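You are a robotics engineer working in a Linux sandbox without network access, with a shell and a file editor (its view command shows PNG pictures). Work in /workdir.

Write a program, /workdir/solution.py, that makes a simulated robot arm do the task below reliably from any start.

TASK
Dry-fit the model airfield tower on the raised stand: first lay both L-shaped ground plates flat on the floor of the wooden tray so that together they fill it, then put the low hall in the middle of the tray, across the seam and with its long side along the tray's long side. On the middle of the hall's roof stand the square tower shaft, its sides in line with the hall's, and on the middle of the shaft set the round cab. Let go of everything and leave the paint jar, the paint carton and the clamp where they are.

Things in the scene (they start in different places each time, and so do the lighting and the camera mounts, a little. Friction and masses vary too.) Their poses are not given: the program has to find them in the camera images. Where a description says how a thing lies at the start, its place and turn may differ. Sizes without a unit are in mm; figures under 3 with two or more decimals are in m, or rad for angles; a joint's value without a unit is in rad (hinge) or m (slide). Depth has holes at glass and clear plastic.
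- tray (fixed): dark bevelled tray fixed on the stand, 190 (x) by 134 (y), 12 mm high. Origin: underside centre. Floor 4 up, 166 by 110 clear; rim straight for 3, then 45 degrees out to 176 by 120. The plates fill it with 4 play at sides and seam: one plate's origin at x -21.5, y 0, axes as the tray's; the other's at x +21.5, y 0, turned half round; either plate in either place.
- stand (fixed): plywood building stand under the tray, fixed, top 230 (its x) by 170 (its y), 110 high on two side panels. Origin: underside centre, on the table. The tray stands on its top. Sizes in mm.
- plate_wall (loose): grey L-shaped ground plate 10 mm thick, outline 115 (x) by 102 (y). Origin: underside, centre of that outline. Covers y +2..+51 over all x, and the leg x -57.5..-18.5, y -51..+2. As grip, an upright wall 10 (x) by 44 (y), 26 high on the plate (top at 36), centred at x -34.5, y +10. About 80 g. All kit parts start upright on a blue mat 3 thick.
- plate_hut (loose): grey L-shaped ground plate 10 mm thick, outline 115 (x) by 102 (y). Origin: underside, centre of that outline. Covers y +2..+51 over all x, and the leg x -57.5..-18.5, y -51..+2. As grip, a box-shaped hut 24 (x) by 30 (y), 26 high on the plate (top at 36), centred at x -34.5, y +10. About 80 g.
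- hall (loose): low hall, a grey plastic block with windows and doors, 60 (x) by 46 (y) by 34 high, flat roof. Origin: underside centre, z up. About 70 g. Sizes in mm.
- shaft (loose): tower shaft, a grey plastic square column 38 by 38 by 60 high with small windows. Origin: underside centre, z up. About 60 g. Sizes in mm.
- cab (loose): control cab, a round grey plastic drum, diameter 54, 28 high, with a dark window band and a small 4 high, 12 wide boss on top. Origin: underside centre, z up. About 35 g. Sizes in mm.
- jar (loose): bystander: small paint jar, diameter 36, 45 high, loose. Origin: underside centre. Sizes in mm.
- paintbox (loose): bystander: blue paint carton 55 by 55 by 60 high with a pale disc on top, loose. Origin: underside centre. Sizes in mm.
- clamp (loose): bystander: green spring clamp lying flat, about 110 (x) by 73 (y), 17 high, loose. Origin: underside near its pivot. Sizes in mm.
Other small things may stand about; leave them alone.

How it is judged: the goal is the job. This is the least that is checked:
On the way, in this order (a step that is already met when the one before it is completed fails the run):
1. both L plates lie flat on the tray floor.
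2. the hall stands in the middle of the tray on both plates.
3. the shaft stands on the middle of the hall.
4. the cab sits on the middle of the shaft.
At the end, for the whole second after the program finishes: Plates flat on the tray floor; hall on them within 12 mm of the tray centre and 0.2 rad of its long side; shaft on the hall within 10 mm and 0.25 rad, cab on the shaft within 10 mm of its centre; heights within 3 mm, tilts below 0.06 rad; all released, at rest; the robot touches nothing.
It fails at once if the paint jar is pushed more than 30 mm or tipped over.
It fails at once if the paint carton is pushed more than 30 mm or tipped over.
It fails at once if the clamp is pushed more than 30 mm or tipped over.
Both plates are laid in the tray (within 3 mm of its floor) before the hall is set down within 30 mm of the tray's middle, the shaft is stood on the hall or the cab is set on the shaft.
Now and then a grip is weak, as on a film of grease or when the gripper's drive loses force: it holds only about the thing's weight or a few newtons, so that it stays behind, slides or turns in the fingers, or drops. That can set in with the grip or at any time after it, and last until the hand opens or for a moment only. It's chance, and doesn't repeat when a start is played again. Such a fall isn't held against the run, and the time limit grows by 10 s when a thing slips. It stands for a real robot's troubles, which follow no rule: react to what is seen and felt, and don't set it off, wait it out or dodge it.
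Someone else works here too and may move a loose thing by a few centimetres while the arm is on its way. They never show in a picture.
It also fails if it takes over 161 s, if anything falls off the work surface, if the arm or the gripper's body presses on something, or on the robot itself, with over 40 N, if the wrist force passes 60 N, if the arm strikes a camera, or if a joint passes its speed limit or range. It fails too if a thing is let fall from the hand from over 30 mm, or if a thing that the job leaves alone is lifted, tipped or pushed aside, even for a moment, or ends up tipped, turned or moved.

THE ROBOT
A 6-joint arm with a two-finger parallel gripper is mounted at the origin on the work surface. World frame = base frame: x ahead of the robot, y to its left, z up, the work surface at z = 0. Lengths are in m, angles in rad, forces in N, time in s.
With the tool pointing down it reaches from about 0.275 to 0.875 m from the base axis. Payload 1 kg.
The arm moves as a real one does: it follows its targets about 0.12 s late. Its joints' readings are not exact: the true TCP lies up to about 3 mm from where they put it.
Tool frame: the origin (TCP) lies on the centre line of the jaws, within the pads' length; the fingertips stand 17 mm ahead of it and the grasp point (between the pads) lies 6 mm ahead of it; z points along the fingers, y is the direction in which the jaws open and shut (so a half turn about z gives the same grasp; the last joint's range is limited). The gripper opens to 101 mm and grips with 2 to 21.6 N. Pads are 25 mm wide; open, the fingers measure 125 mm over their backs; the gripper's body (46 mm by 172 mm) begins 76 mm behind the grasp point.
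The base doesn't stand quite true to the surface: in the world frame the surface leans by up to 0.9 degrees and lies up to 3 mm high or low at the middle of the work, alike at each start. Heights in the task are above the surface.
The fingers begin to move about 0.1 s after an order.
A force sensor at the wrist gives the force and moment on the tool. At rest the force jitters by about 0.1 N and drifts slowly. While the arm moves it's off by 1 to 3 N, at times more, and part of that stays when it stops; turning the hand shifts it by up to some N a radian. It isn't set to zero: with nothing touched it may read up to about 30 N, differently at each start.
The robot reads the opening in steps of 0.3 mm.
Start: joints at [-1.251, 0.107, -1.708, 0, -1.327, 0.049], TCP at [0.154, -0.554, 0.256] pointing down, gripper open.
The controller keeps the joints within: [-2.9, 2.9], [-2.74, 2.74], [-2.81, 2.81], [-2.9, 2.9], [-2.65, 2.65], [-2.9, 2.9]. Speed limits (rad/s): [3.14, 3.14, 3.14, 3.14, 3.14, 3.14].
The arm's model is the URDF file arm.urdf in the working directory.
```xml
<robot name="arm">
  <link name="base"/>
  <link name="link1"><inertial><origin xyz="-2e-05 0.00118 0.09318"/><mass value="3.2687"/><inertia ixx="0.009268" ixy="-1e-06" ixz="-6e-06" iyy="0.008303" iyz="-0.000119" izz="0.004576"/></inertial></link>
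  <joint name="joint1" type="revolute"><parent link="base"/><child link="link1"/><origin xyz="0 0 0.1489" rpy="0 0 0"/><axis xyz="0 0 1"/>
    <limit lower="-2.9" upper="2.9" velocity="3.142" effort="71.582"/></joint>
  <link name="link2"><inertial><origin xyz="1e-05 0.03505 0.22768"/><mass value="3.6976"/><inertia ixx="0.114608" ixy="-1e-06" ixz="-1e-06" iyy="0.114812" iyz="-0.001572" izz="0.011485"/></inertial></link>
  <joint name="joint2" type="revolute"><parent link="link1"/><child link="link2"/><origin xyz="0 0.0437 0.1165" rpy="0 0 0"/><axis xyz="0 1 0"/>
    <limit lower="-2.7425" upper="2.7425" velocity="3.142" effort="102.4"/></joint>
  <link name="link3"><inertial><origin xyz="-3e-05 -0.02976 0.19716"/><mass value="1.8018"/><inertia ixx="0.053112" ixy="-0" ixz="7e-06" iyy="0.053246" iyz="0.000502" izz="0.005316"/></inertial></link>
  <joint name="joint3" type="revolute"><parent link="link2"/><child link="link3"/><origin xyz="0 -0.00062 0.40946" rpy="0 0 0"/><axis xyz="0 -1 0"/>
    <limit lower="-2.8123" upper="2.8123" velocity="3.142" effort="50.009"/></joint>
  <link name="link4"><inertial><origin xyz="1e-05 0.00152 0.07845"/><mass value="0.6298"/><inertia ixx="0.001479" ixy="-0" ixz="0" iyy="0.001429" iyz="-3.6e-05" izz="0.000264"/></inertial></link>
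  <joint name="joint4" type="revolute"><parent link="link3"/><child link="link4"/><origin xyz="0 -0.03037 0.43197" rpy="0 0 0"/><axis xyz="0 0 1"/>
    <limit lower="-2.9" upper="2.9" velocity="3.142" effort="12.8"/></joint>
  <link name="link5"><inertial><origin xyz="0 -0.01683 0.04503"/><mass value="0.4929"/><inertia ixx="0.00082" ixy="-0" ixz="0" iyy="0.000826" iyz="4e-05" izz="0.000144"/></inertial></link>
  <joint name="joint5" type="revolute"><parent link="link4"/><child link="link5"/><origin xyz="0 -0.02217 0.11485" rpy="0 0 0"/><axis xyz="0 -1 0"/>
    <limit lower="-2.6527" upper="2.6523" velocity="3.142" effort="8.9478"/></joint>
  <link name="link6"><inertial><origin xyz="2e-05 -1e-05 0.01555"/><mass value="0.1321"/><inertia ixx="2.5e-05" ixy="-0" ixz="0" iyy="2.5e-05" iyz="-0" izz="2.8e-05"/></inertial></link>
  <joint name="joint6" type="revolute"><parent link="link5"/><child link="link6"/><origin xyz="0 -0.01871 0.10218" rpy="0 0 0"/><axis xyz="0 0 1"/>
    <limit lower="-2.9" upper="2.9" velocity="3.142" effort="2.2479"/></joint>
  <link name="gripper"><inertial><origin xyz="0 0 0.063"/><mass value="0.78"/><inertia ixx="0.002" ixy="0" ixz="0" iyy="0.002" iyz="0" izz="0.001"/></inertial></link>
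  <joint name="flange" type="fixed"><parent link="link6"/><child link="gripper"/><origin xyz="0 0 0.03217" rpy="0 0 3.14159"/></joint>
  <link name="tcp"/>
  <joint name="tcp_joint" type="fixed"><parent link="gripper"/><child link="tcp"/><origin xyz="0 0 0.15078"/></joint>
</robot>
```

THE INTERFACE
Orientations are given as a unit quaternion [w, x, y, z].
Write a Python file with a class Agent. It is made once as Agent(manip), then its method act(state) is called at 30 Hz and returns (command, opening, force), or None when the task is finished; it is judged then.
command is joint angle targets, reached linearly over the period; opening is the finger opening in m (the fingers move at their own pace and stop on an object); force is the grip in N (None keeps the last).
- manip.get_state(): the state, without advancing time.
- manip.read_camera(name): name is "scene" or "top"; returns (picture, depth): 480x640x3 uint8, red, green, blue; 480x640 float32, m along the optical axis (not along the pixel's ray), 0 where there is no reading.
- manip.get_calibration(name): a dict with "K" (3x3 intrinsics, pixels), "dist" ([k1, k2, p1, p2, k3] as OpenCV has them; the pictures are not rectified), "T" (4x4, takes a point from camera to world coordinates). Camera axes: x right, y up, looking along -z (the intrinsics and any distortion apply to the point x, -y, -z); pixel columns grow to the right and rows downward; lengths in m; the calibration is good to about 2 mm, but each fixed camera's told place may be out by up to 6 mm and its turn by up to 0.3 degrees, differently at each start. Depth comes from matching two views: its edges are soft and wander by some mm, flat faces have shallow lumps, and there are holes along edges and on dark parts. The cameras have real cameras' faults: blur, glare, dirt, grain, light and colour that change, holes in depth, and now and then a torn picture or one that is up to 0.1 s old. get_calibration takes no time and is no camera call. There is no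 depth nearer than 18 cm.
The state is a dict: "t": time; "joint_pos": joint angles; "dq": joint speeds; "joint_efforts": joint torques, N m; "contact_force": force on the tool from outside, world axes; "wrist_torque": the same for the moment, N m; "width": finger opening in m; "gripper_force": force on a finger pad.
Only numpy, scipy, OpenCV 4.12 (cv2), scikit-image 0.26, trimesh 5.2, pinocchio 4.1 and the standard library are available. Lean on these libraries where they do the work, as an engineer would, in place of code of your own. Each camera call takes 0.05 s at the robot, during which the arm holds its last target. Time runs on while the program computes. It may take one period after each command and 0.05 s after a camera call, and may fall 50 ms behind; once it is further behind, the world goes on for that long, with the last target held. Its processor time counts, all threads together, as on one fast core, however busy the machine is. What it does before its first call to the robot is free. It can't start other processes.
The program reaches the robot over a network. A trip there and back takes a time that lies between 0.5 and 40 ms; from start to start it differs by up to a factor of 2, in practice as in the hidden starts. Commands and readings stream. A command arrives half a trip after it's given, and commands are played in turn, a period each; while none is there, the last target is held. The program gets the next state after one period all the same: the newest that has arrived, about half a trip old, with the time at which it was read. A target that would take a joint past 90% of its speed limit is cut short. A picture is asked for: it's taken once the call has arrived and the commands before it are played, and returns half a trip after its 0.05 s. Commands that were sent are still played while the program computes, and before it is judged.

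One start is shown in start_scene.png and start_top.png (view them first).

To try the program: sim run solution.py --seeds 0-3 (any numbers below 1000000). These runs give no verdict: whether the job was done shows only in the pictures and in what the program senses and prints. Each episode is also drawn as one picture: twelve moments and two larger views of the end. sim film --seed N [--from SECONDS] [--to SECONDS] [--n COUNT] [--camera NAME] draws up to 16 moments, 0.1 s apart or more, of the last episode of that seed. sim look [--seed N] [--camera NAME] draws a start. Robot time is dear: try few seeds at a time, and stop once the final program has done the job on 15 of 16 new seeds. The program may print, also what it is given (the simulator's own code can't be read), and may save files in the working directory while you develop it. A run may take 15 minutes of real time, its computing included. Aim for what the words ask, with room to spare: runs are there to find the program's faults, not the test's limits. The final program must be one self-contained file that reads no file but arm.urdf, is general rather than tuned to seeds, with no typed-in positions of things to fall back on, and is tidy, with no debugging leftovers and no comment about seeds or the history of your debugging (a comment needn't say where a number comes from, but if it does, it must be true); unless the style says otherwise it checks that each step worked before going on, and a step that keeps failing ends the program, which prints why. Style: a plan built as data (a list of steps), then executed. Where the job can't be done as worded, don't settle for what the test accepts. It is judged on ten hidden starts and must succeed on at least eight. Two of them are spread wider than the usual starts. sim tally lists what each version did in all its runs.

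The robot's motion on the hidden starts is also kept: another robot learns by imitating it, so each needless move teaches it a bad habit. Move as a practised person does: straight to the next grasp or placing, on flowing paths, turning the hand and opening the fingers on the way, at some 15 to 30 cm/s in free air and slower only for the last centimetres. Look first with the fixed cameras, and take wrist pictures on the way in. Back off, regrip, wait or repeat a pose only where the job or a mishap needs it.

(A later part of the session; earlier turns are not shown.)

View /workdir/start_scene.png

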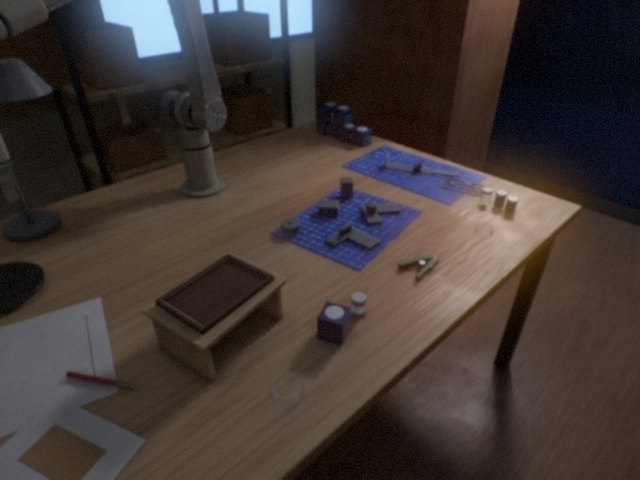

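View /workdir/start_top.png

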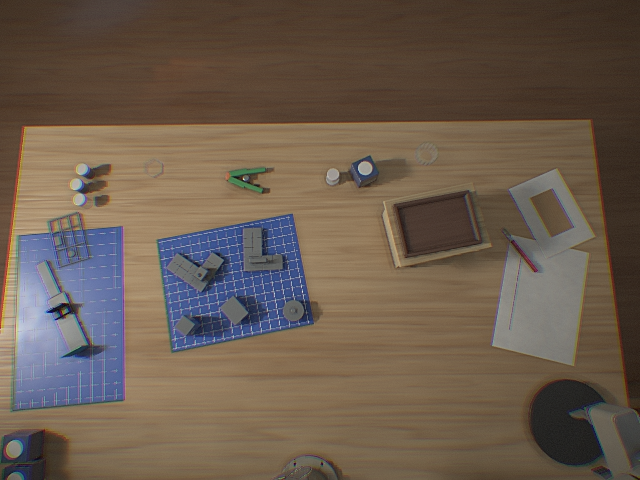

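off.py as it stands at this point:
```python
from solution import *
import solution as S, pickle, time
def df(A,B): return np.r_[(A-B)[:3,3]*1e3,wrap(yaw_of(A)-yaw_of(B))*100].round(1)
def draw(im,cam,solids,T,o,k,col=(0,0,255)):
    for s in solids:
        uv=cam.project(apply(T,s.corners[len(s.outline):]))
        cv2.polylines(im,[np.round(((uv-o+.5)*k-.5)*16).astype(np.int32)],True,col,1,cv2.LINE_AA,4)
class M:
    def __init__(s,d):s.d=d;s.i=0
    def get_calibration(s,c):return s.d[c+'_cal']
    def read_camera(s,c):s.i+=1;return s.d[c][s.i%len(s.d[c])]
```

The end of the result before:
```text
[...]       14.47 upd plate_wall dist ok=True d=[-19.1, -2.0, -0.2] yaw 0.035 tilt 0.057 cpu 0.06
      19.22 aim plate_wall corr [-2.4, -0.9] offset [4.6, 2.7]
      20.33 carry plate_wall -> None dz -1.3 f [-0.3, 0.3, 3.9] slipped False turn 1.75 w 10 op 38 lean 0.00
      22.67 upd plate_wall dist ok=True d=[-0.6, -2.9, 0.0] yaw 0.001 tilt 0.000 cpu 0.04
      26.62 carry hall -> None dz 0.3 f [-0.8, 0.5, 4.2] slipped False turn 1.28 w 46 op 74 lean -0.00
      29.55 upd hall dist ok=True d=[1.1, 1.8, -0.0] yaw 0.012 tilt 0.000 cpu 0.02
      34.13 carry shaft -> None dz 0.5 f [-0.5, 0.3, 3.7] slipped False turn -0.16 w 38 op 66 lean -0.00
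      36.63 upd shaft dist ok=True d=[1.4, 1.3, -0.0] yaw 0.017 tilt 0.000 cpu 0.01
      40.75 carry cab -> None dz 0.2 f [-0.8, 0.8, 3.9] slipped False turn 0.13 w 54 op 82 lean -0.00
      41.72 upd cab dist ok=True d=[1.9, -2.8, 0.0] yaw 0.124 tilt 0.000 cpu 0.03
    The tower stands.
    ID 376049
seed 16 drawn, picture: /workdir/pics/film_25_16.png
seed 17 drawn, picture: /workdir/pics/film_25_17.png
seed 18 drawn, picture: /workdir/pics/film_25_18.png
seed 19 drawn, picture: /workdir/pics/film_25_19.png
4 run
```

```bash
cd /workdir; cat > tr.py <<'E'
from off import *
import sys
cal,Ts,log,P,cl=pickle.load(open(f'data/R{sys.argv[1]}.pkl','rb'))
A=Arm()
for st,c,pl in log:
    A.sense(st)
    if float(sys.argv[2])<st['t']<float(sys.argv[3]): print(round(st['t'],2),(pl[:3]*1e3).round(1),(A.measured()[2,3]*1e3).round(1),st['contact_force'].round(1),round(st['width']*1e3,1),round(c[1]*1e3),round(st['gripper_force'],1))
E
cat > show.py <<'E'
from off import *
import sys,glob
seed=sys.argv[1]
cal,Ts,log,P,cl=pickle.load(open(f'data/R{seed}.pkl','rb'))
cams={c:Camera(cal[c]) for c in cal}
for c in cams:cams[c].mount(Ts[c])
N=len(glob.glob(f'data/R{seed}_*'))
L=[pickle.load(open(f'data/R{seed}_{i}.pkl','rb')) for i in range(N)]
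def views(i):
    t,fr,st,off,poses=L[i];A=Arm();A.offset=off;A.sense(st)
    return [View(cams[c],[f],A.bodies()) for c,f in zip(cams,fr)]
def world(i):
    W=World();W.cameras=cams;W.clutter=cl;W.poses=dict(L[i][4]);return W
if __name__=='__main__':
  rows=[]
  for spec in sys.argv[2:]:
    t,n=spec.split(':');i=int(np.argmin([abs(l[0]-float(t)) for l in L]));after=L[i+1][4] if i+1<N else P
    r=[]
    for v in views(i):
        cam=v.camera;c=np.clip(cam.project([after[n][:3,3]+(0,0,.015)])[0].astype(int)-(48,48),0,(544,384));w=np.s_[c[1]:c[1]+96,c[0]:c[0]+96]
        col=v.colour[w];col=np.clip(col*120/col.mean(),0,255)
        z=cv2.applyColorMap(np.clip((v.points(w)[...,2]-after[n][2,3]+.02)/.1*255,0,255).astype(np.uint8),cv2.COLORMAP_TURBO);z[~v.valid[w]]//=3
        for k,src in enumerate((col[...,::-1].astype(np.uint8),z)):
            im=cv2.resize(src,None,fx=5,fy=5,interpolation=cv2.INTER_CUBIC if k==0 else 0)
            for s in THINGS[n].solids:
                uv=cam.project(apply(after[n],s.corners));h=cv2.convexHull(np.round(((uv-c+.5)*5-.5)*16).astype(np.int32))
                cv2.polylines(im,[h],True,(0,255,0) if k==0 else(255,255,255),1,cv2.LINE_AA,4)
            r.append(im)
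    rows.append(np.hstack(r))
  cv2.imwrite('a.png',np.vstack(rows))
E
python tr.py 19 12.8 14.3; python tr.py 18 26.8 28.4; python show.py 18 0:cab 25.5:cab 25.5:hall 33.6:shaft
```

View /workdir/a.png

```text
12.83 [607.7 219.8  28.5] 28.9 [-2.4 -6.9  6.9] 21.5 0 0.0
12.87 [607.7 219.8  28.5] 28.7 [-2.5 -7.   6.5] 16.6 0 0.0
12.9 [607.7 219.8  28.5] 28.5 [-2.6 -6.9  6.6] 11.9 0 0.0
12.93 [607.7 219.8  28.5] 28.6 [-2.5 -6.6  6.3] 9.9 0 21.0
12.97 [607.7 219.8  28.9] 28.6 [-2.1 -6.5  6.2] 9.9 0 21.0
13.0 [607.7 219.8  29.7] 28.6 [-2.4 -6.8  6.3] 9.9 0 21.0
13.03 [607.7 219.8  31.2] 28.6 [-2.5 -6.6  6.2] 9.9 0 21.0
13.07 [607.7 219.8  33.5] 28.6 [-2.4 -6.7  6.7] 9.9 0 21.0
13.1 [607.7 219.8  36.7] 28.6 [-2.2 -6.5  6. ] 9.9 0 21.0
13.13 [607.7 219.8  39.9] 28.7 [-2.  -6.5  5.4] 9.9 0 9.9
13.17 [607.7 219.8  42.7] 29.2 [-2.  -6.5  5.2] 9.9 0 7.0
13.2 [607.7 219.8  44.7] 30.5 [-2.4 -6.8  5.4] 9.9 0 6.5
13.23 [607.7 219.8  45.7] 32.8 [-2.7 -6.7  5.8] 9.9 0 6.3
13.27 [607.7 219.8  45.7] 35.8 [-3.4 -7.1  5.6] 9.9 0 6.3
13.3 [607.7 219.8  45.6] 39.3 [-3.3 -6.7  5.9] 9.9 0 6.3
13.33 [607.7 219.8  45.2] 42.7 [-2.5 -6.6  6.1] 9.9 0 6.3
13.37 [607.7 219.8  44.2] 45.3 [-2.3 -6.6  6.9] 9.9 0 6.3
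13.4 [607.7 219.8  42.6] 46.9 [-3.1 -6.3  9.8] 7.9 0 4.7
13.43 [607.7 219.8  40.8] 48.1 [-2.7 -6.9  8.1] 4.3 0 0.1
13.47 [607.7 219.8  39.3] 48.2 [-2.8 -6.7 10.2] 2.0 0 1.6
13.5 [607.7 219.8  38.2] 48.3 [-2.9 -7.1 11.8] 1.0 0 2.4
13.53 [607.7 219.8  37.7] 48.3 [-2.7 -6.9 13.2] 0.7 0 3.2
13.57 [607.7 219.8  37.7] 48.3 [-3.2 -7.3 15.5] 0.3 0 4.6
13.6 [607.7 219.8  37.7] 48.3 [-2.9 -7.  16.4] 0.3 38 5.0
13.63 [607.7 219.8  38.1] 48.3 [-2.8 -6.9 17.7] 0.3 38 5.6
13.67 [607.7 219.8  39.1] 48.3 [-2.7 -6.9 18.1] 0.3 38 5.7
13.7 [607.7 219.8  41. ] 48.3 [-2.8 -7.  18.2] 0.3 38 5.7
13.73 [607.7 219.8  43.7] 48.4 [-1.8 -7.2 17.2] 1.7 38 5.4
13.77 [607.7 219.8  47.2] 48.4 [-0.1 -7.7 15.6] 4.3 38 4.5
13.8 [607.7 219.8  51.4] 48.5 [ 1.1 -7.2 13.6] 8.3 38 3.6
13.83 [607.7 219.8  56. ] 48.6 [ 1.  -7.1 11.7] 12.6 38 2.6
13.87 [607.7 219.8  60.5] 48.6 [-0.9 -6.8  9.7] 17.2 38 1.5
13.9 [607.7 219.8  64.8] 48.5 [-2.7 -6.4  6.2] 21.8 38 0.0
13.93 [607.7 219.8  68.5] 48.8 [-3.3 -6.1  5.3] 26.5 38 0.0
13.97 [607.7 219.8  71.3] 50.5 [-3.1 -6.7  4.9] 31.1 38 0.0
14.0 [607.7 219.8  73.3] 54.0 [-2.9 -7.6  5.2] 34.8 38 0.0
14.03 [607.7 219.8  74.4] 58.9 [-2.5 -7.4  5.9] 36.4 38 0.0
14.07 [607.7 219.8  74.9] 64.3 [-2.  -6.7  6.7] 37.1 38 0.0
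14.1 [607.7 219.8  75. ] 69.2 [-2.4 -6.2  7.4] 37.7 38 0.0
14.13 [607.7 219.8  75. ] 73.0 [-2.5 -6.3  7.9] 37.7 38 0.0
14.17 [607.7 219.8  75. ] 75.2 [-2.  -6.7  7.6] 37.7 38 0.0
14.2 [607.7 219.8  75. ] 76.0 [-2.2 -6.9  7.5] 38.1 38 0.0
14.23 [607.7 219.8  75. ] 75.7 [-1.9 -6.9  7.2] 38.1 38 0.0
14.27 [607.7 219.8  75. ] 74.8 [-2.3 -6.8  6.3] 38.1 38 0.0
26.82 [467.2  28.1  38. ] 38.1 [-3.9 -5.9  0.2] 38.7 0 0.0
26.85 [467.2  28.1  38. ] 38.2 [-3.2 -5.8 -0.2] 38.1 0 21.0
26.88 [467.2  28.1  38.4] 38.2 [-3.3 -5.9 -0.1] 38.1 0 21.0
26.92 [467.2  28.1  39.2] 38.1 [-3.3 -5.6  0.2] 38.1 0 21.0
26.95 [467.2  28.1  40.7] 38.2 [-3.6 -6.  -0. ] 38.1 0 21.0
26.98 [467.2  28.1  43. ] 38.1 [-3.3 -5.7 -0.3] 38.1 0 21.0
27.02 [467.2  28.1  46.2] 38.2 [-3.3 -5.6 -0.2] 38.1 0 21.0
27.05 [467.2  28.1  50.3] 38.6 [-3.4 -5.9 -0.8] 38.1 0 21.0
27.08 [467.2  28.1  55.2] 39.5 [-3.6 -5.8 -0.8] 38.1 0 21.0
27.12 [467.2  28.1  60.6] 41.3 [-3.5 -6.  -1.2] 38.1 0 21.0
27.15 [467.2  28.1  65.3] 44.0 [-3.3 -6.  -1.4] 38.1 0 11.8
27.18 [467.2  28.1  68.9] 47.7 [-3.9 -6.5 -1.5] 38.1 0 4.8
27.22 [467.2  28.1  71.3] 52.5 [-3.6 -6.2 -1.2] 38.1 0 3.8
27.25 [467.2  28.1  72.5] 57.9 [-4.  -5.9 -0.8] 38.1 0 21.0
27.28 [467.2  28.1  72.5] 63.3 [-4.1 -6.3 -0.1] 38.1 0 21.0
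27.32 [467.2  28.1  72.4] 68.1 [-3.  -6.2  0.3] 38.1 0 21.0
27.35 [467.2  28.1  72. ] 71.7 [-3.2 -5.8  0.8] 38.1 0 21.0
27.38 [467.2  28.1  71. ] 73.7 [-2.4 -5.7  0.9] 38.1 0 21.0
27.42 [467.2  28.1  69.4] 74.1 [-2.8 -5.6  0.6] 38.1 0 21.0
27.45 [467.2  28.1  67.1] 73.6 [-3.2 -6.   0.3] 38.1 0 21.0
27.48 [467.2  28.1  64.5] 72.5 [-3.7 -6.  -0.3] 38.1 0 21.0
27.52 [467.2  28.1  61.8] 71.4 [-3.9 -6.3 -0.3] 38.1 0 21.0
27.55 [467.2  28.1  59.2] 70.2 [-3.1 -6.  -0.2] 38.1 0 21.0
27.58 [467.2  28.1  56.5] 68.6 [-2.8 -5.9  0.2] 38.1 0 21.0
27.62 [467.2  28.1  53.8] 66.4 [-2.6 -5.6  0.3] 38.1 0 21.0
27.65 [467.2  28.1  51.2] 63.6 [-2.8 -5.4  0.1] 38.1 0 21.0
27.68 [467.2  28.1  48.5] 60.5 [-3.1 -5.6 -0.6] 38.1 0 21.0
27.72 [467.2  28.1  45.8] 57.2 [-3.2 -5.8 -0.2] 38.1 0 21.0
27.75 [467.2  28.1  43.2] 54.1 [-3.2 -6.  -0.1] 38.1 0 21.0
27.78 [467.2  28.1  41. ] 51.2 [-3.4 -6.  -0.2] 38.1 0 21.0
27.82 [467.2  28.1  39.4] 48.6 [-2.9 -5.9 -0.3] 38.1 0 21.0
27.85 [467.2  28.1  38.4] 46.1 [-3.  -5.6 -0.1] 38.1 0 21.0
27.88 [467.2  28.1  38. ] 43.6 [-2.6 -5.5 -0.3] 38.1 0 21.0
27.92 [467.2  28.1  38. ] 42.8 [-5.2 -5.7  1.4] 38.1 0 21.0
27.95 [467.2  28.1  38. ] 42.7 [-4.7 -6.1  2.4] 38.1 0 21.0
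27.98 [467.2  28.1  38. ] 42.6 [-5.  -5.2  8.9] 38.1 0 21.0
28.02 [467.2  28.1  38. ] 42.6 [-5.5 -5.2 11.4] 38.1 0 21.0
28.05 [467.3  28.1  38.3] 42.6 [-5.7 -5.4 11.7] 38.1 54 21.0
28.08 [467.9  28.2  39.6] 42.6 [-5.8 -5.1 12. ] 38.1 54 21.0
28.12 [468.6  28.3  41.5] 42.6 [-6.  -5.3 12. ] 38.1 54 21.0
28.15 [469.   28.3  42.5] 42.6 [-6.1 -5.4 11.5] 38.1 54 21.0
28.18 [469.   28.3  42.6] 41.4 [-0.3 -5.5 -0.2] 39.4 54 0.0
28.22 [469.   28.3  42.6] 39.7 [-3.  -5.8 -0.3] 42.7 54 0.0
28.25 [469.   28.3  42.5] 38.9 [-3.5 -6.4 -1.2] 46.7 54 0.0
28.28 [468.8  28.3  41.9] 39.4 [-5.7 -6.4 -0. ] 50.3 54 0.0
28.32 [468.3  28.2  40.8] 40.4 [-3.8 -5.6  0.3] 52.3 54 0.0
28.35 [467.8  28.2  39.4] 41.4 [-2.1 -5.2  0.5] 53.0 54 0.0
28.38 [467.4  28.1  38.4] 42.2 [-2.8 -6.1  0.9] 53.6 54 0.0
```

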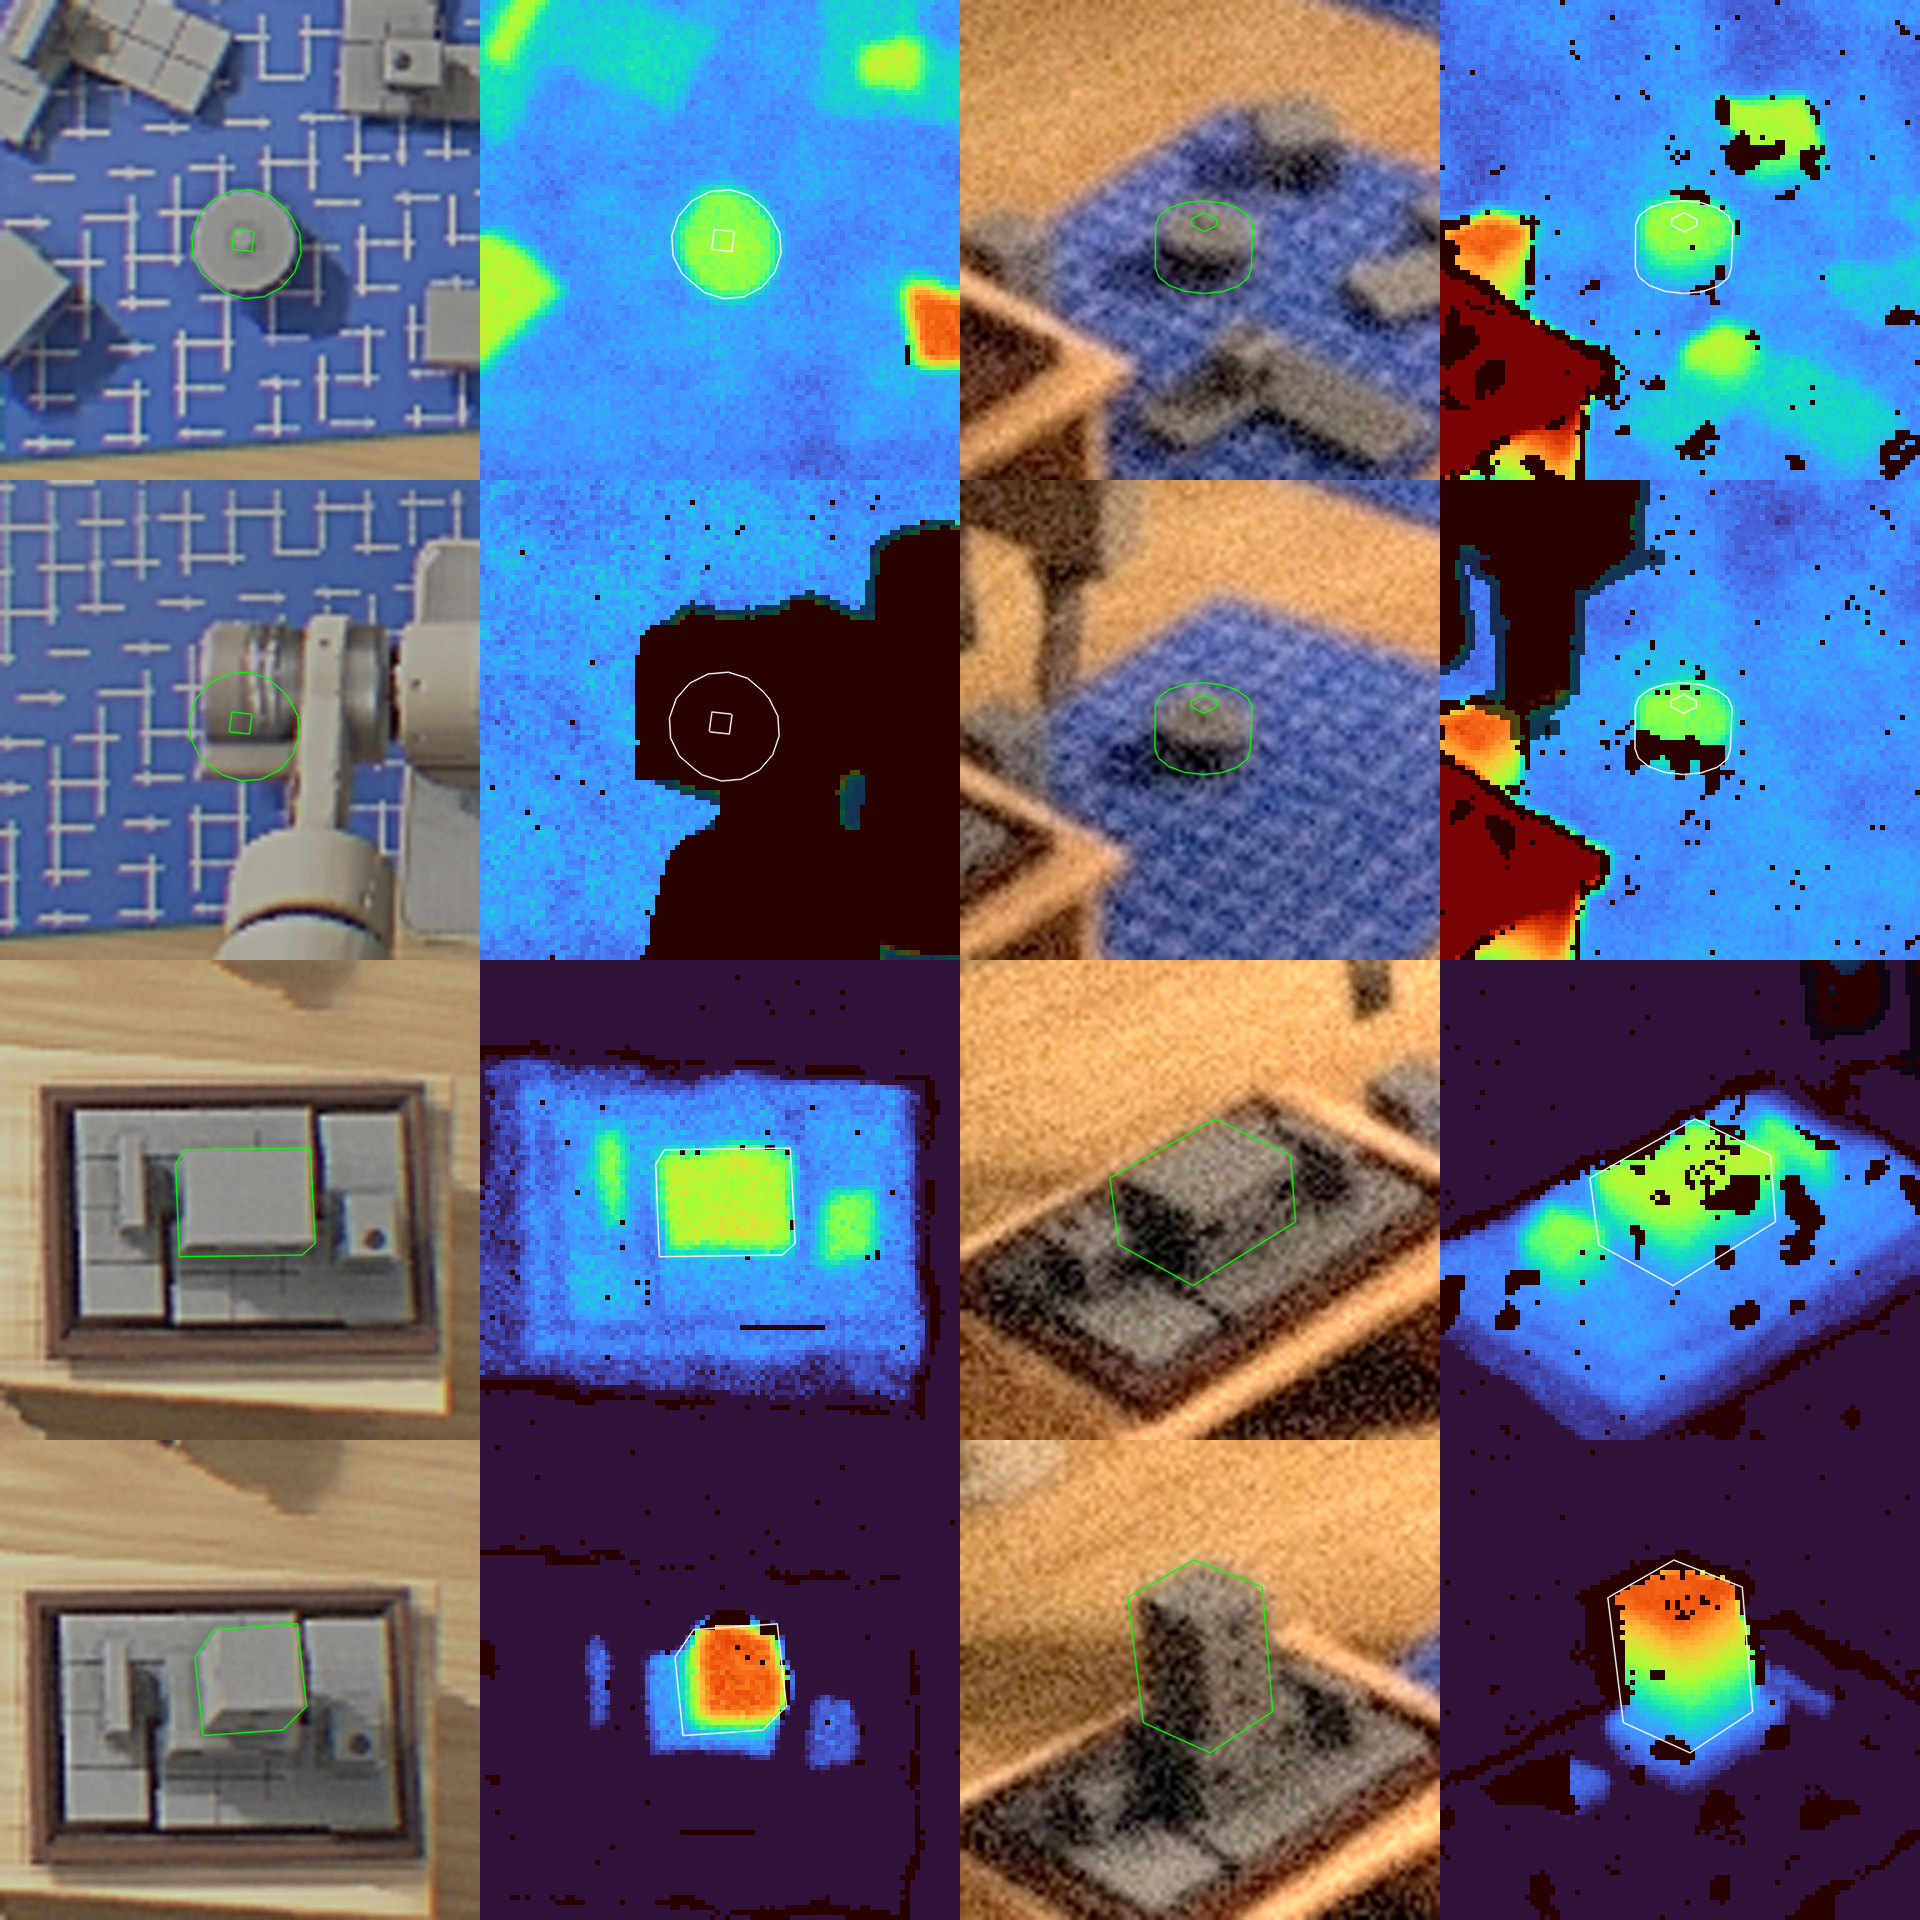

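```bash
cd /workdir; cat > ih.py <<'E'
import sys
from off import *
import glob
R=[];ims=[]
for seed in sys.argv[1:]:
    sys.argv=['',seed];g={'__name__':'x'};exec(open('show.py').read(),g)
    L,log=g['L'],g['log']
    for i,(t,fr,st,off,poses) in enumerate(L):
        if st['gripper_force']<3: continue
        n='plate_wall' if st['width']<.015 else 'plate_hut'
        A=Arm();A.offset=off;A.sense(st);H=A.measured()
        rel=next(s for s,c,p in log if s['t']>t and c[1]>0);A.sense(rel);H2=A.measured()
        if i+2>=len(L):continue
        placed=L[i+2][4][n];true=pose(*(H-H2)[:3,3])@placed
        ex=min((H@np.linalg.inv(gr.hand) for gr in PARTS[n].grips),key=lambda e:np.linalg.norm(e-true))
        v=g['views'](i);W=g['world'](i);sc=W.bodies(n)
        ft,fs,fb=(fit_depth(x,n,ex,sc,SHIFT_AND_HEIGHT) for x in(v[:1],v[1:],v))
        e,I=fit_edges(v[0],n,pose(*(fb.pose-ex)[:2,3])@ex,.004,0,sc)
        pd=fit_depth(g['views'](i+1)[:1],n,placed,W.bodies(n)).pose
        d=lambda a:df(a,true)[:2]
        print(seed,n,'y%.2f'%H[1,3],'exp',d(ex),'top',d(ft.pose),ft.pixels,'scene',d(fs.pose),'both',d(fb.pose),'edge',d(e),np.diag(I).round(1),'placed depth-edge',df(pd,placed)[:2],'yaw',df(ex,true)[3])
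        cam=v[0].camera;c=cam.project([true[:3,3]])[0].astype(int)-40;w=np.s_[c[1]:c[1]+80,c[0]:c[0]+80]
        col=v[0].colour[w].copy();col*=110/col.mean();col[v[0].hidden[w]]*=.6
        im=cv2.resize(np.clip(col,0,255)[...,::-1].astype(np.uint8),None,fx=6,fy=6,interpolation=cv2.INTER_CUBIC)
        draw(im,cam,[THINGS[n].outline],true,c,6,(0,255,0));draw(im,cam,[THINGS[n].outline],e,c,6,(0,0,255));ims.append(im)
ims=ims[:12]
while len(ims)%4:ims.append(ims[0]*0)
cv2.imwrite('a.png',np.vstack([np.hstack(ims[i:i+4]) for i in range(0,len(ims),4)]))
E
python ih.py 16 18 19 1 17 0 6
```

View /workdir/a.png

```text
16 plate_hut y-0.21 exp [0.6 3. ] top [0.8 2.7] 0 scene [-2.5  0.7] both [-2.4  0.6] edge [-2.4  0.6] [0. 0.] placed depth-edge [-0.2  1.2] yaw -0.0
16 plate_wall y-0.32 exp [0.6 4.1] top [0.6 1.4] 170 scene [-3.9  5.2] both [-0.6  2.7] edge [-0.6  1.7] [2.1 3.9] placed depth-edge [0.1 1.2] yaw 0.1
18 plate_hut y-0.24 exp [-1.7  3.9] top [ 1. -1.] 14 scene [-2.7  4.6] both [-1.8  3.5] edge [-1.7  0.6] [1.1 3.9] placed depth-edge [ 1.4 -0.3] yaw 0.3
18 plate_wall y-0.13 exp [0.9 2.4] top [-1.8 -0.8] 86 scene [-3.6  3.9] both [-2.6  1.7] edge [-2.2  0.3] [0.7 2.9] placed depth-edge [ 0.9 -0.1] yaw 0.3
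19 plate_hut y-0.18 exp [-5.7 -1.7] top [-2.2 -0.2] 25 scene [-2.2 -1. ] both [-2.1 -0.6] edge [-2.1 -0.6] [0. 0.] placed depth-edge [0.2 0.3] yaw -0.5
19 plate_wall y-0.30 exp [-4.7 -0.6] top [-2.8 -0.1] 154 scene [-5.1  0.8] both [-4.2  0.3] edge [-0.8  0.5] [2. 4.] placed depth-edge [-1.1  1.4] yaw -0.0
1 plate_wall y-0.22 exp [-2.5  1.2] top [2.8 1. ] 21 scene [-2.3  1.9] both [-1.2  1.3] edge [1.4 0.9] [1.5 0. ] placed depth-edge [ 0.2 -1.5] yaw -0.6
1 plate_hut y-0.33 exp [3.5 1.1] top [6.2 2.8] 240 scene [-0.8  1.3] both [-0.1  1. ] edge [ 2. -0.] [2.9 4. ] placed depth-edge [0.4 0. ] yaw -0.3
17 plate_wall y0.22 exp [-0.8 -0.8] top [-0.3 -3.5] 402 scene [-1.8  3.1] both [-0.3 -0.3] edge [-0.1  0.4] [7. 1.] placed depth-edge [-0.5 -1.5] yaw -0.5
17 plate_hut y0.33 exp [-1.3 -0.4] top [ 0.9 -0.2] 523 scene [-4.2  2.4] both [-0.3 -0.3] edge [-0.1 -0.5] [6.7 9.9] placed depth-edge [0.3 0.6] yaw 0.0
0 plate_wall y0.23 exp [-5.1  3.9] top [-2.1 -0.9] 497 scene [-3.3  0.9] both [-2.4 -0.7] edge [1.6 0.4] [6.  9.8] placed depth-edge [-1.4  0.3] yaw 0.1
0 plate_hut y0.12 exp [-1.6  2.8] top [ 1.3 -0.5] 321 scene [-7.5  1.2] both [-0.9 -0.6] edge [0.5 0.4] [5.3 1.9] placed depth-edge [-1.  -1.7] yaw 0.5
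6 plate_hut y0.35 exp [ 0.9 -1.5] top [ 0.5 -0.2] 587 scene [-4.4  3.7] both [ 0.  -0.3] edge [-0.4 -0.3] [7.1 9.6] placed depth-edge [ 0.8 -0.1] yaw -0.6
6 plate_wall y0.24 exp [-0.8 -1.6] top [-0.2  0.8] 370 scene [-4.9  2. ] both [-0.8  0.1] edge [-0.5  0.3] [7.7 1.3] placed depth-edge [-0.3 -0.6] yaw -0.1
```

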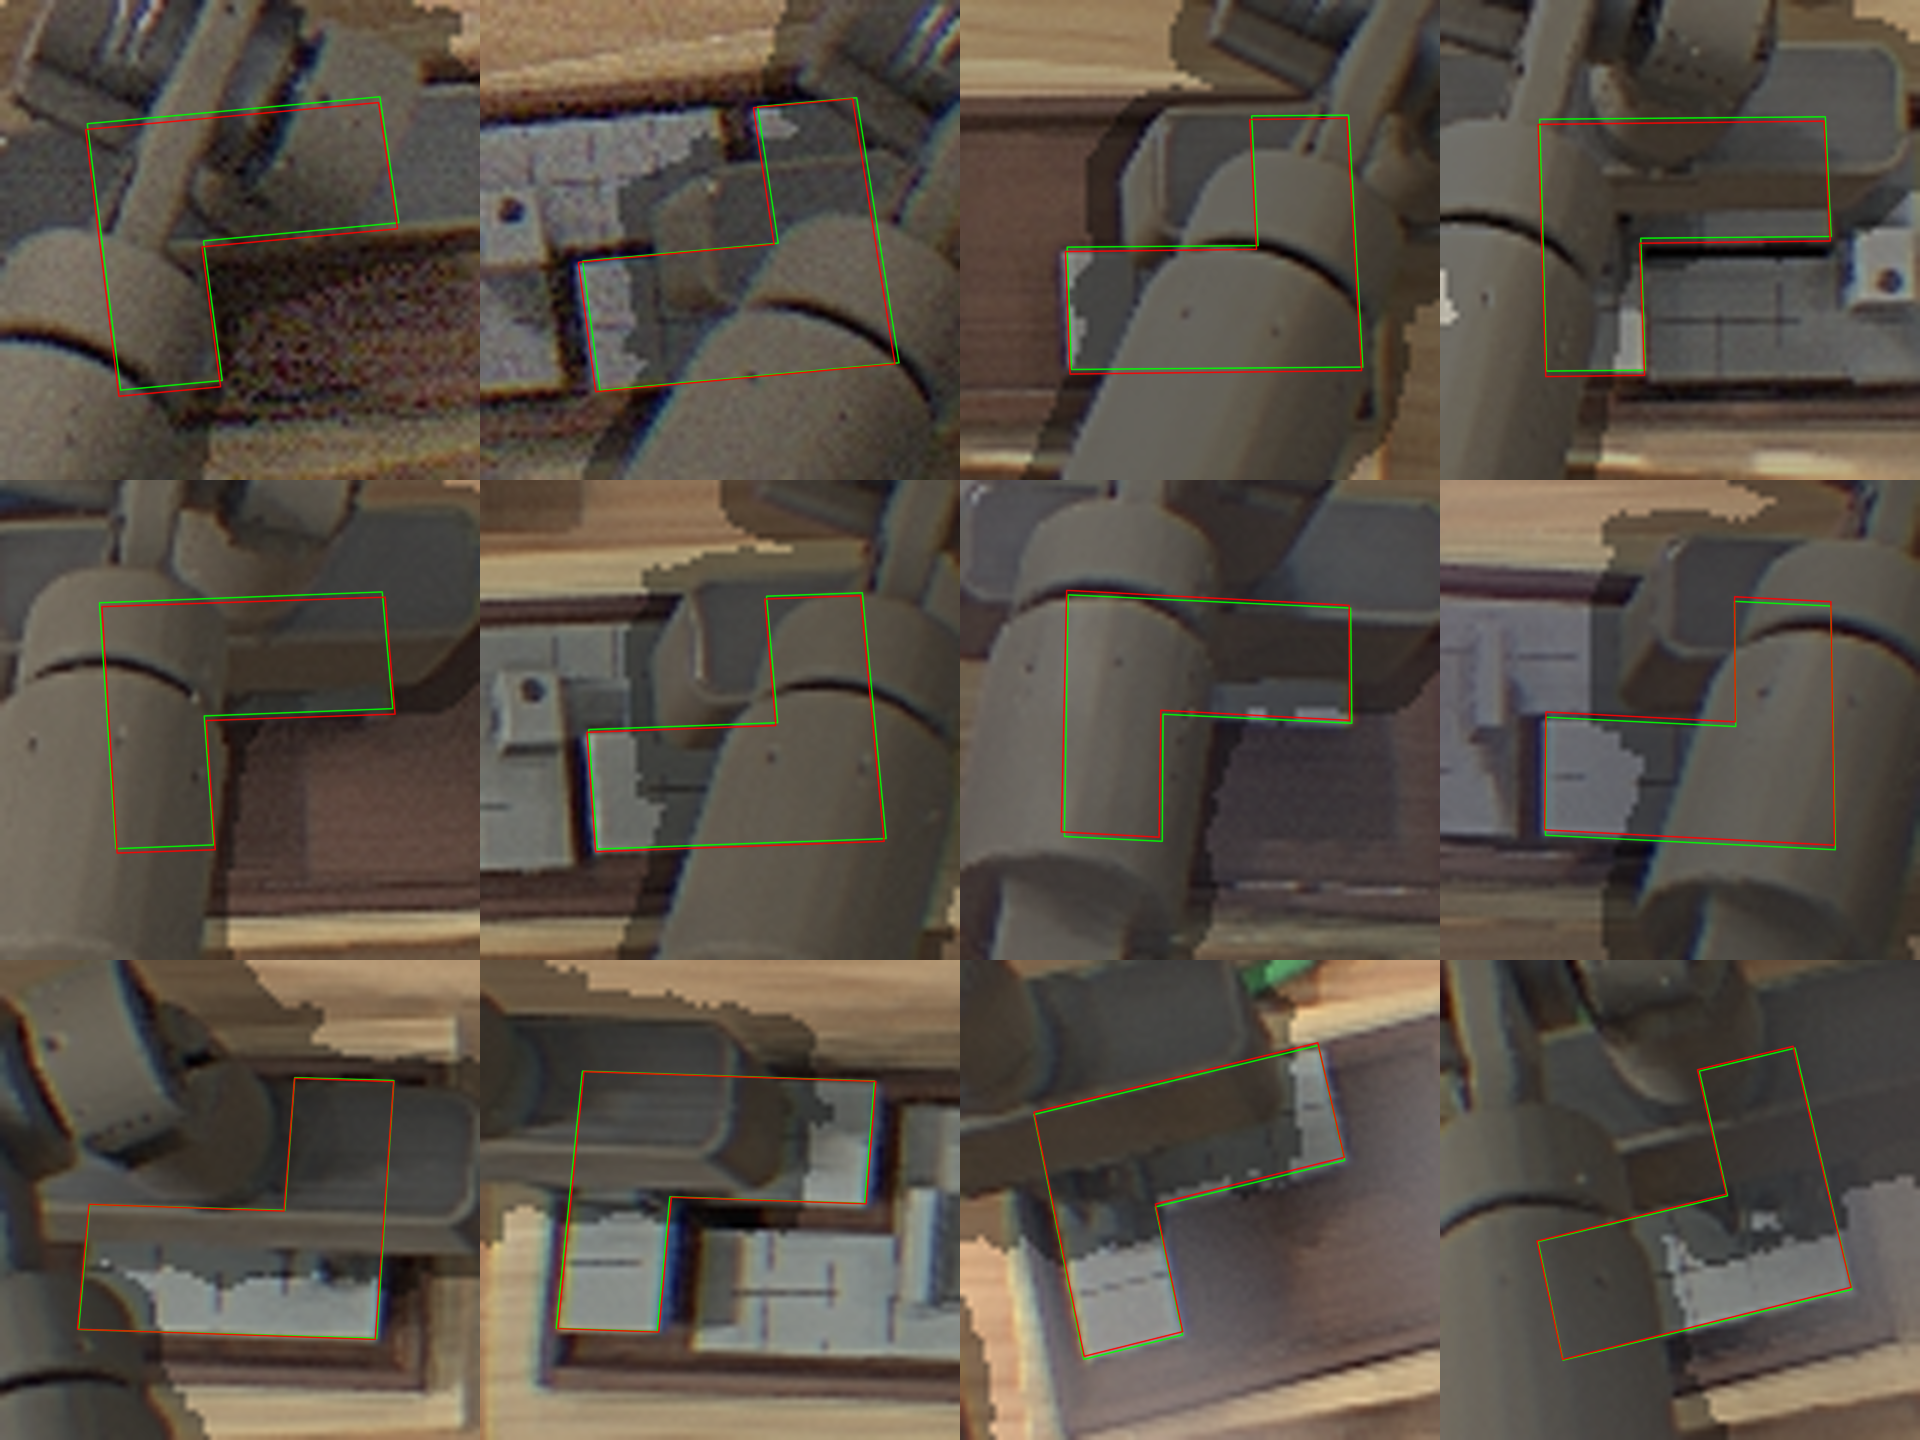

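```bash
cd /workdir; cat > ih2.py <<'E'
import sys
from off import *
ims=[]
for seed in sys.argv[1:]:
    sys.argv=['',seed];g={'__name__':'x'};exec(open('show.py').read(),g)
    L,log=g['L'],g['log']
    for i,(t,fr,st,off,poses) in enumerate(L):
        if st['gripper_force']<3 or i+2>=len(L): continue
        n='plate_wall' if st['width']<.015 else 'plate_hut'
        A=Arm();A.offset=off;A.sense(st);H=A.measured()
        rel=next(s for s,c,p in log if s['t']>t and c[1]>0);A.sense(rel);H2=A.measured()
        placed=L[i+2][4][n];true=pose(*(H-H2)[:3,3])@placed
        v=g['views'](i);W=g['world'](i);sc=W.bodies(n)
        fs=fit_depth(v[1:],n,true,sc,SHIFT_AND_HEIGHT);f2=fit_depth(v[1:],n,true,sc,SHIFT)
        v0=g['views'](0)[1];W0=g['world'](1)
        tr=fit_depth([v0],'tray',W0.poses['tray'],W0.bodies('tray'),SHIFT_AND_HEIGHT)
        te,_=fit_edges(v0,'tray',W0.poses['tray'],.007,0,dark=True)
        pe,I=fit_edges(v[1],n,true,.007,0,sc)
        pl=fit_depth(g['views'](i+1)[1:],n,placed,W.bodies(n),SHIFT_AND_HEIGHT)
        print(seed,'held',df(fs.pose,true),df(f2.pose,true)[:2],'placed',df(pl.pose,placed)[:3],'tray',df(tr.pose,W0.poses['tray'])[:3],'tray edge',df(te,W0.poses['tray'])[:2],'held edge',df(pe,true)[:2],np.diag(I).round(1))
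        p=DepthPatch(v[1],PARTS[n].solids,true,sc);m=p.render(true)
        r=[cv2.applyColorMap(np.clip(a*255,0,255).astype(np.uint8),cv2.COLORMAP_TURBO) for a in((p.height-.1)/.08,(m-.1)/.08,(p.height-m)/.04+.5)]
        r[0][~p.valid]=0;r[2][~p.valid]=0
        ims.append(np.hstack([cv2.resize(x,(320,260),interpolation=0) for x in r]))
cv2.imwrite('a.png',np.vstack([np.hstack(ims[i:i+2]) for i in range(0,8,2)]))
E
python ih2.py 16 18 19 17 1 0 6
```

View /workdir/a.png

```text
16 held [-2.7  0.8 -0.   1.4] [-2.7  0.8] placed [-5.3  4.  -0.2] tray [-2.2  4.6 -0.7] tray edge [0.1 0.4] held edge [-2.4  2. ] [9.8 4.6]
16 held [-4.9  5.5 -1.6  1.4] [-2.6  4.3] placed [-3.   4.2 -0.1] tray [-2.2  4.6 -0.7] tray edge [0.1 0.4] held edge [0.6 4.1] [5.8 7.3]
18 held [-3.3  4.8 -1.8  1.6] [-1.5  3.3] placed [-1.7  5.2 -0.3] tray [-0.2  4.3 -0.4] tray edge [1.4 2.4] held edge [-1.   4.6] [ 5.  10.3]
18 held [-3.7  3.8 -1.6  3.6] [-1.9  3.2] placed [-2.   3.6 -0.9] tray [-0.2  4.3 -0.4] tray edge [1.4 2.4] held edge [-1.8  2.2] [12.7  5.8]
19 held [-1.8 -0.7  1.3 -1.6] [-3.1 -0. ] placed [-2.   0.9  0. ] tray [-2.4 -0.1 -0.4] tray edge [-0.2 -3. ] held edge [-1.2  2.4] [11.3  3.8]
19 held [-5.1  1.  -1.  -0.4] [-4.   0.4] placed [-2.9  0.6  0.1] tray [-2.4 -0.1 -0.4] tray edge [-0.2 -3. ] held edge [0.2 0.7] [6.3 9.1]
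17 held [-1.7  2.9  1.3 -2.2] [-2.6  5.1] placed [-3.4  4.2  1.3] tray [-4.5  3.9 -0.3] tray edge [-2.2 -5.4] held edge [-2.   0.4] [6.6 4.5]
17 held [-4.1  2.1 -0.5  2. ] [-3.6  1.4] placed [-2.2  6.6  0.8] tray [-4.5  3.9 -0.3] tray edge [-2.2 -5.4] held edge [-1.   1.2] [9.5 4.2]
1 held [-2.4  1.9 -0.7 -0.9] [-1.7  1.5] placed [-0.8  1.4 -0.2] tray [-2.4  1.8 -1.1] tray edge [1.2 0.1] held edge [-1.8  1.4] [12.2  5.9]
1 held [-0.8  1.3 -1.5 -0.3] [0.5 0.6] placed [-3.4  1.9 -0.8] tray [-2.4  1.8 -1.1] tray edge [1.2 0.1] held edge [1.2 1.1] [6.2 7.2]
0 held [-3.   0.7  1.3  1. ] [-4.3  2. ] placed [-1.9 -1.1 -1.1] tray [-6.5 -1.7 -1.5] tray edge [-0.3 -9.2] held edge [-4.1  0.3] [11.  5.]
0 held [-7.   0.9 -2.1 -0.7] [-5.4 -1.1] placed [-4.5  1.6 -1.4] tray [-6.5 -1.7 -1.5] tray edge [-0.3 -9.2] held edge [-2.6  1.6] [4.2 4.5]
6 held [-4.5  3.5 -0.6 -2.8] [-3.6  2.7] placed [-3.1  1.4 -0.3] tray [-6.   2.2 -0.4] tray edge [ 5.2 -2.4] held edge [-4.8  3.3] [9.2 5.3]
6 held [-4.9  1.6 -0.2  1. ] [-4.7  1.5] placed [-7.6  1.6 -0.9] tray [-6.   2.2 -0.4] tray edge [ 5.2 -2.4] held edge [-2.6 -0.6] [4.5 7. ]
```

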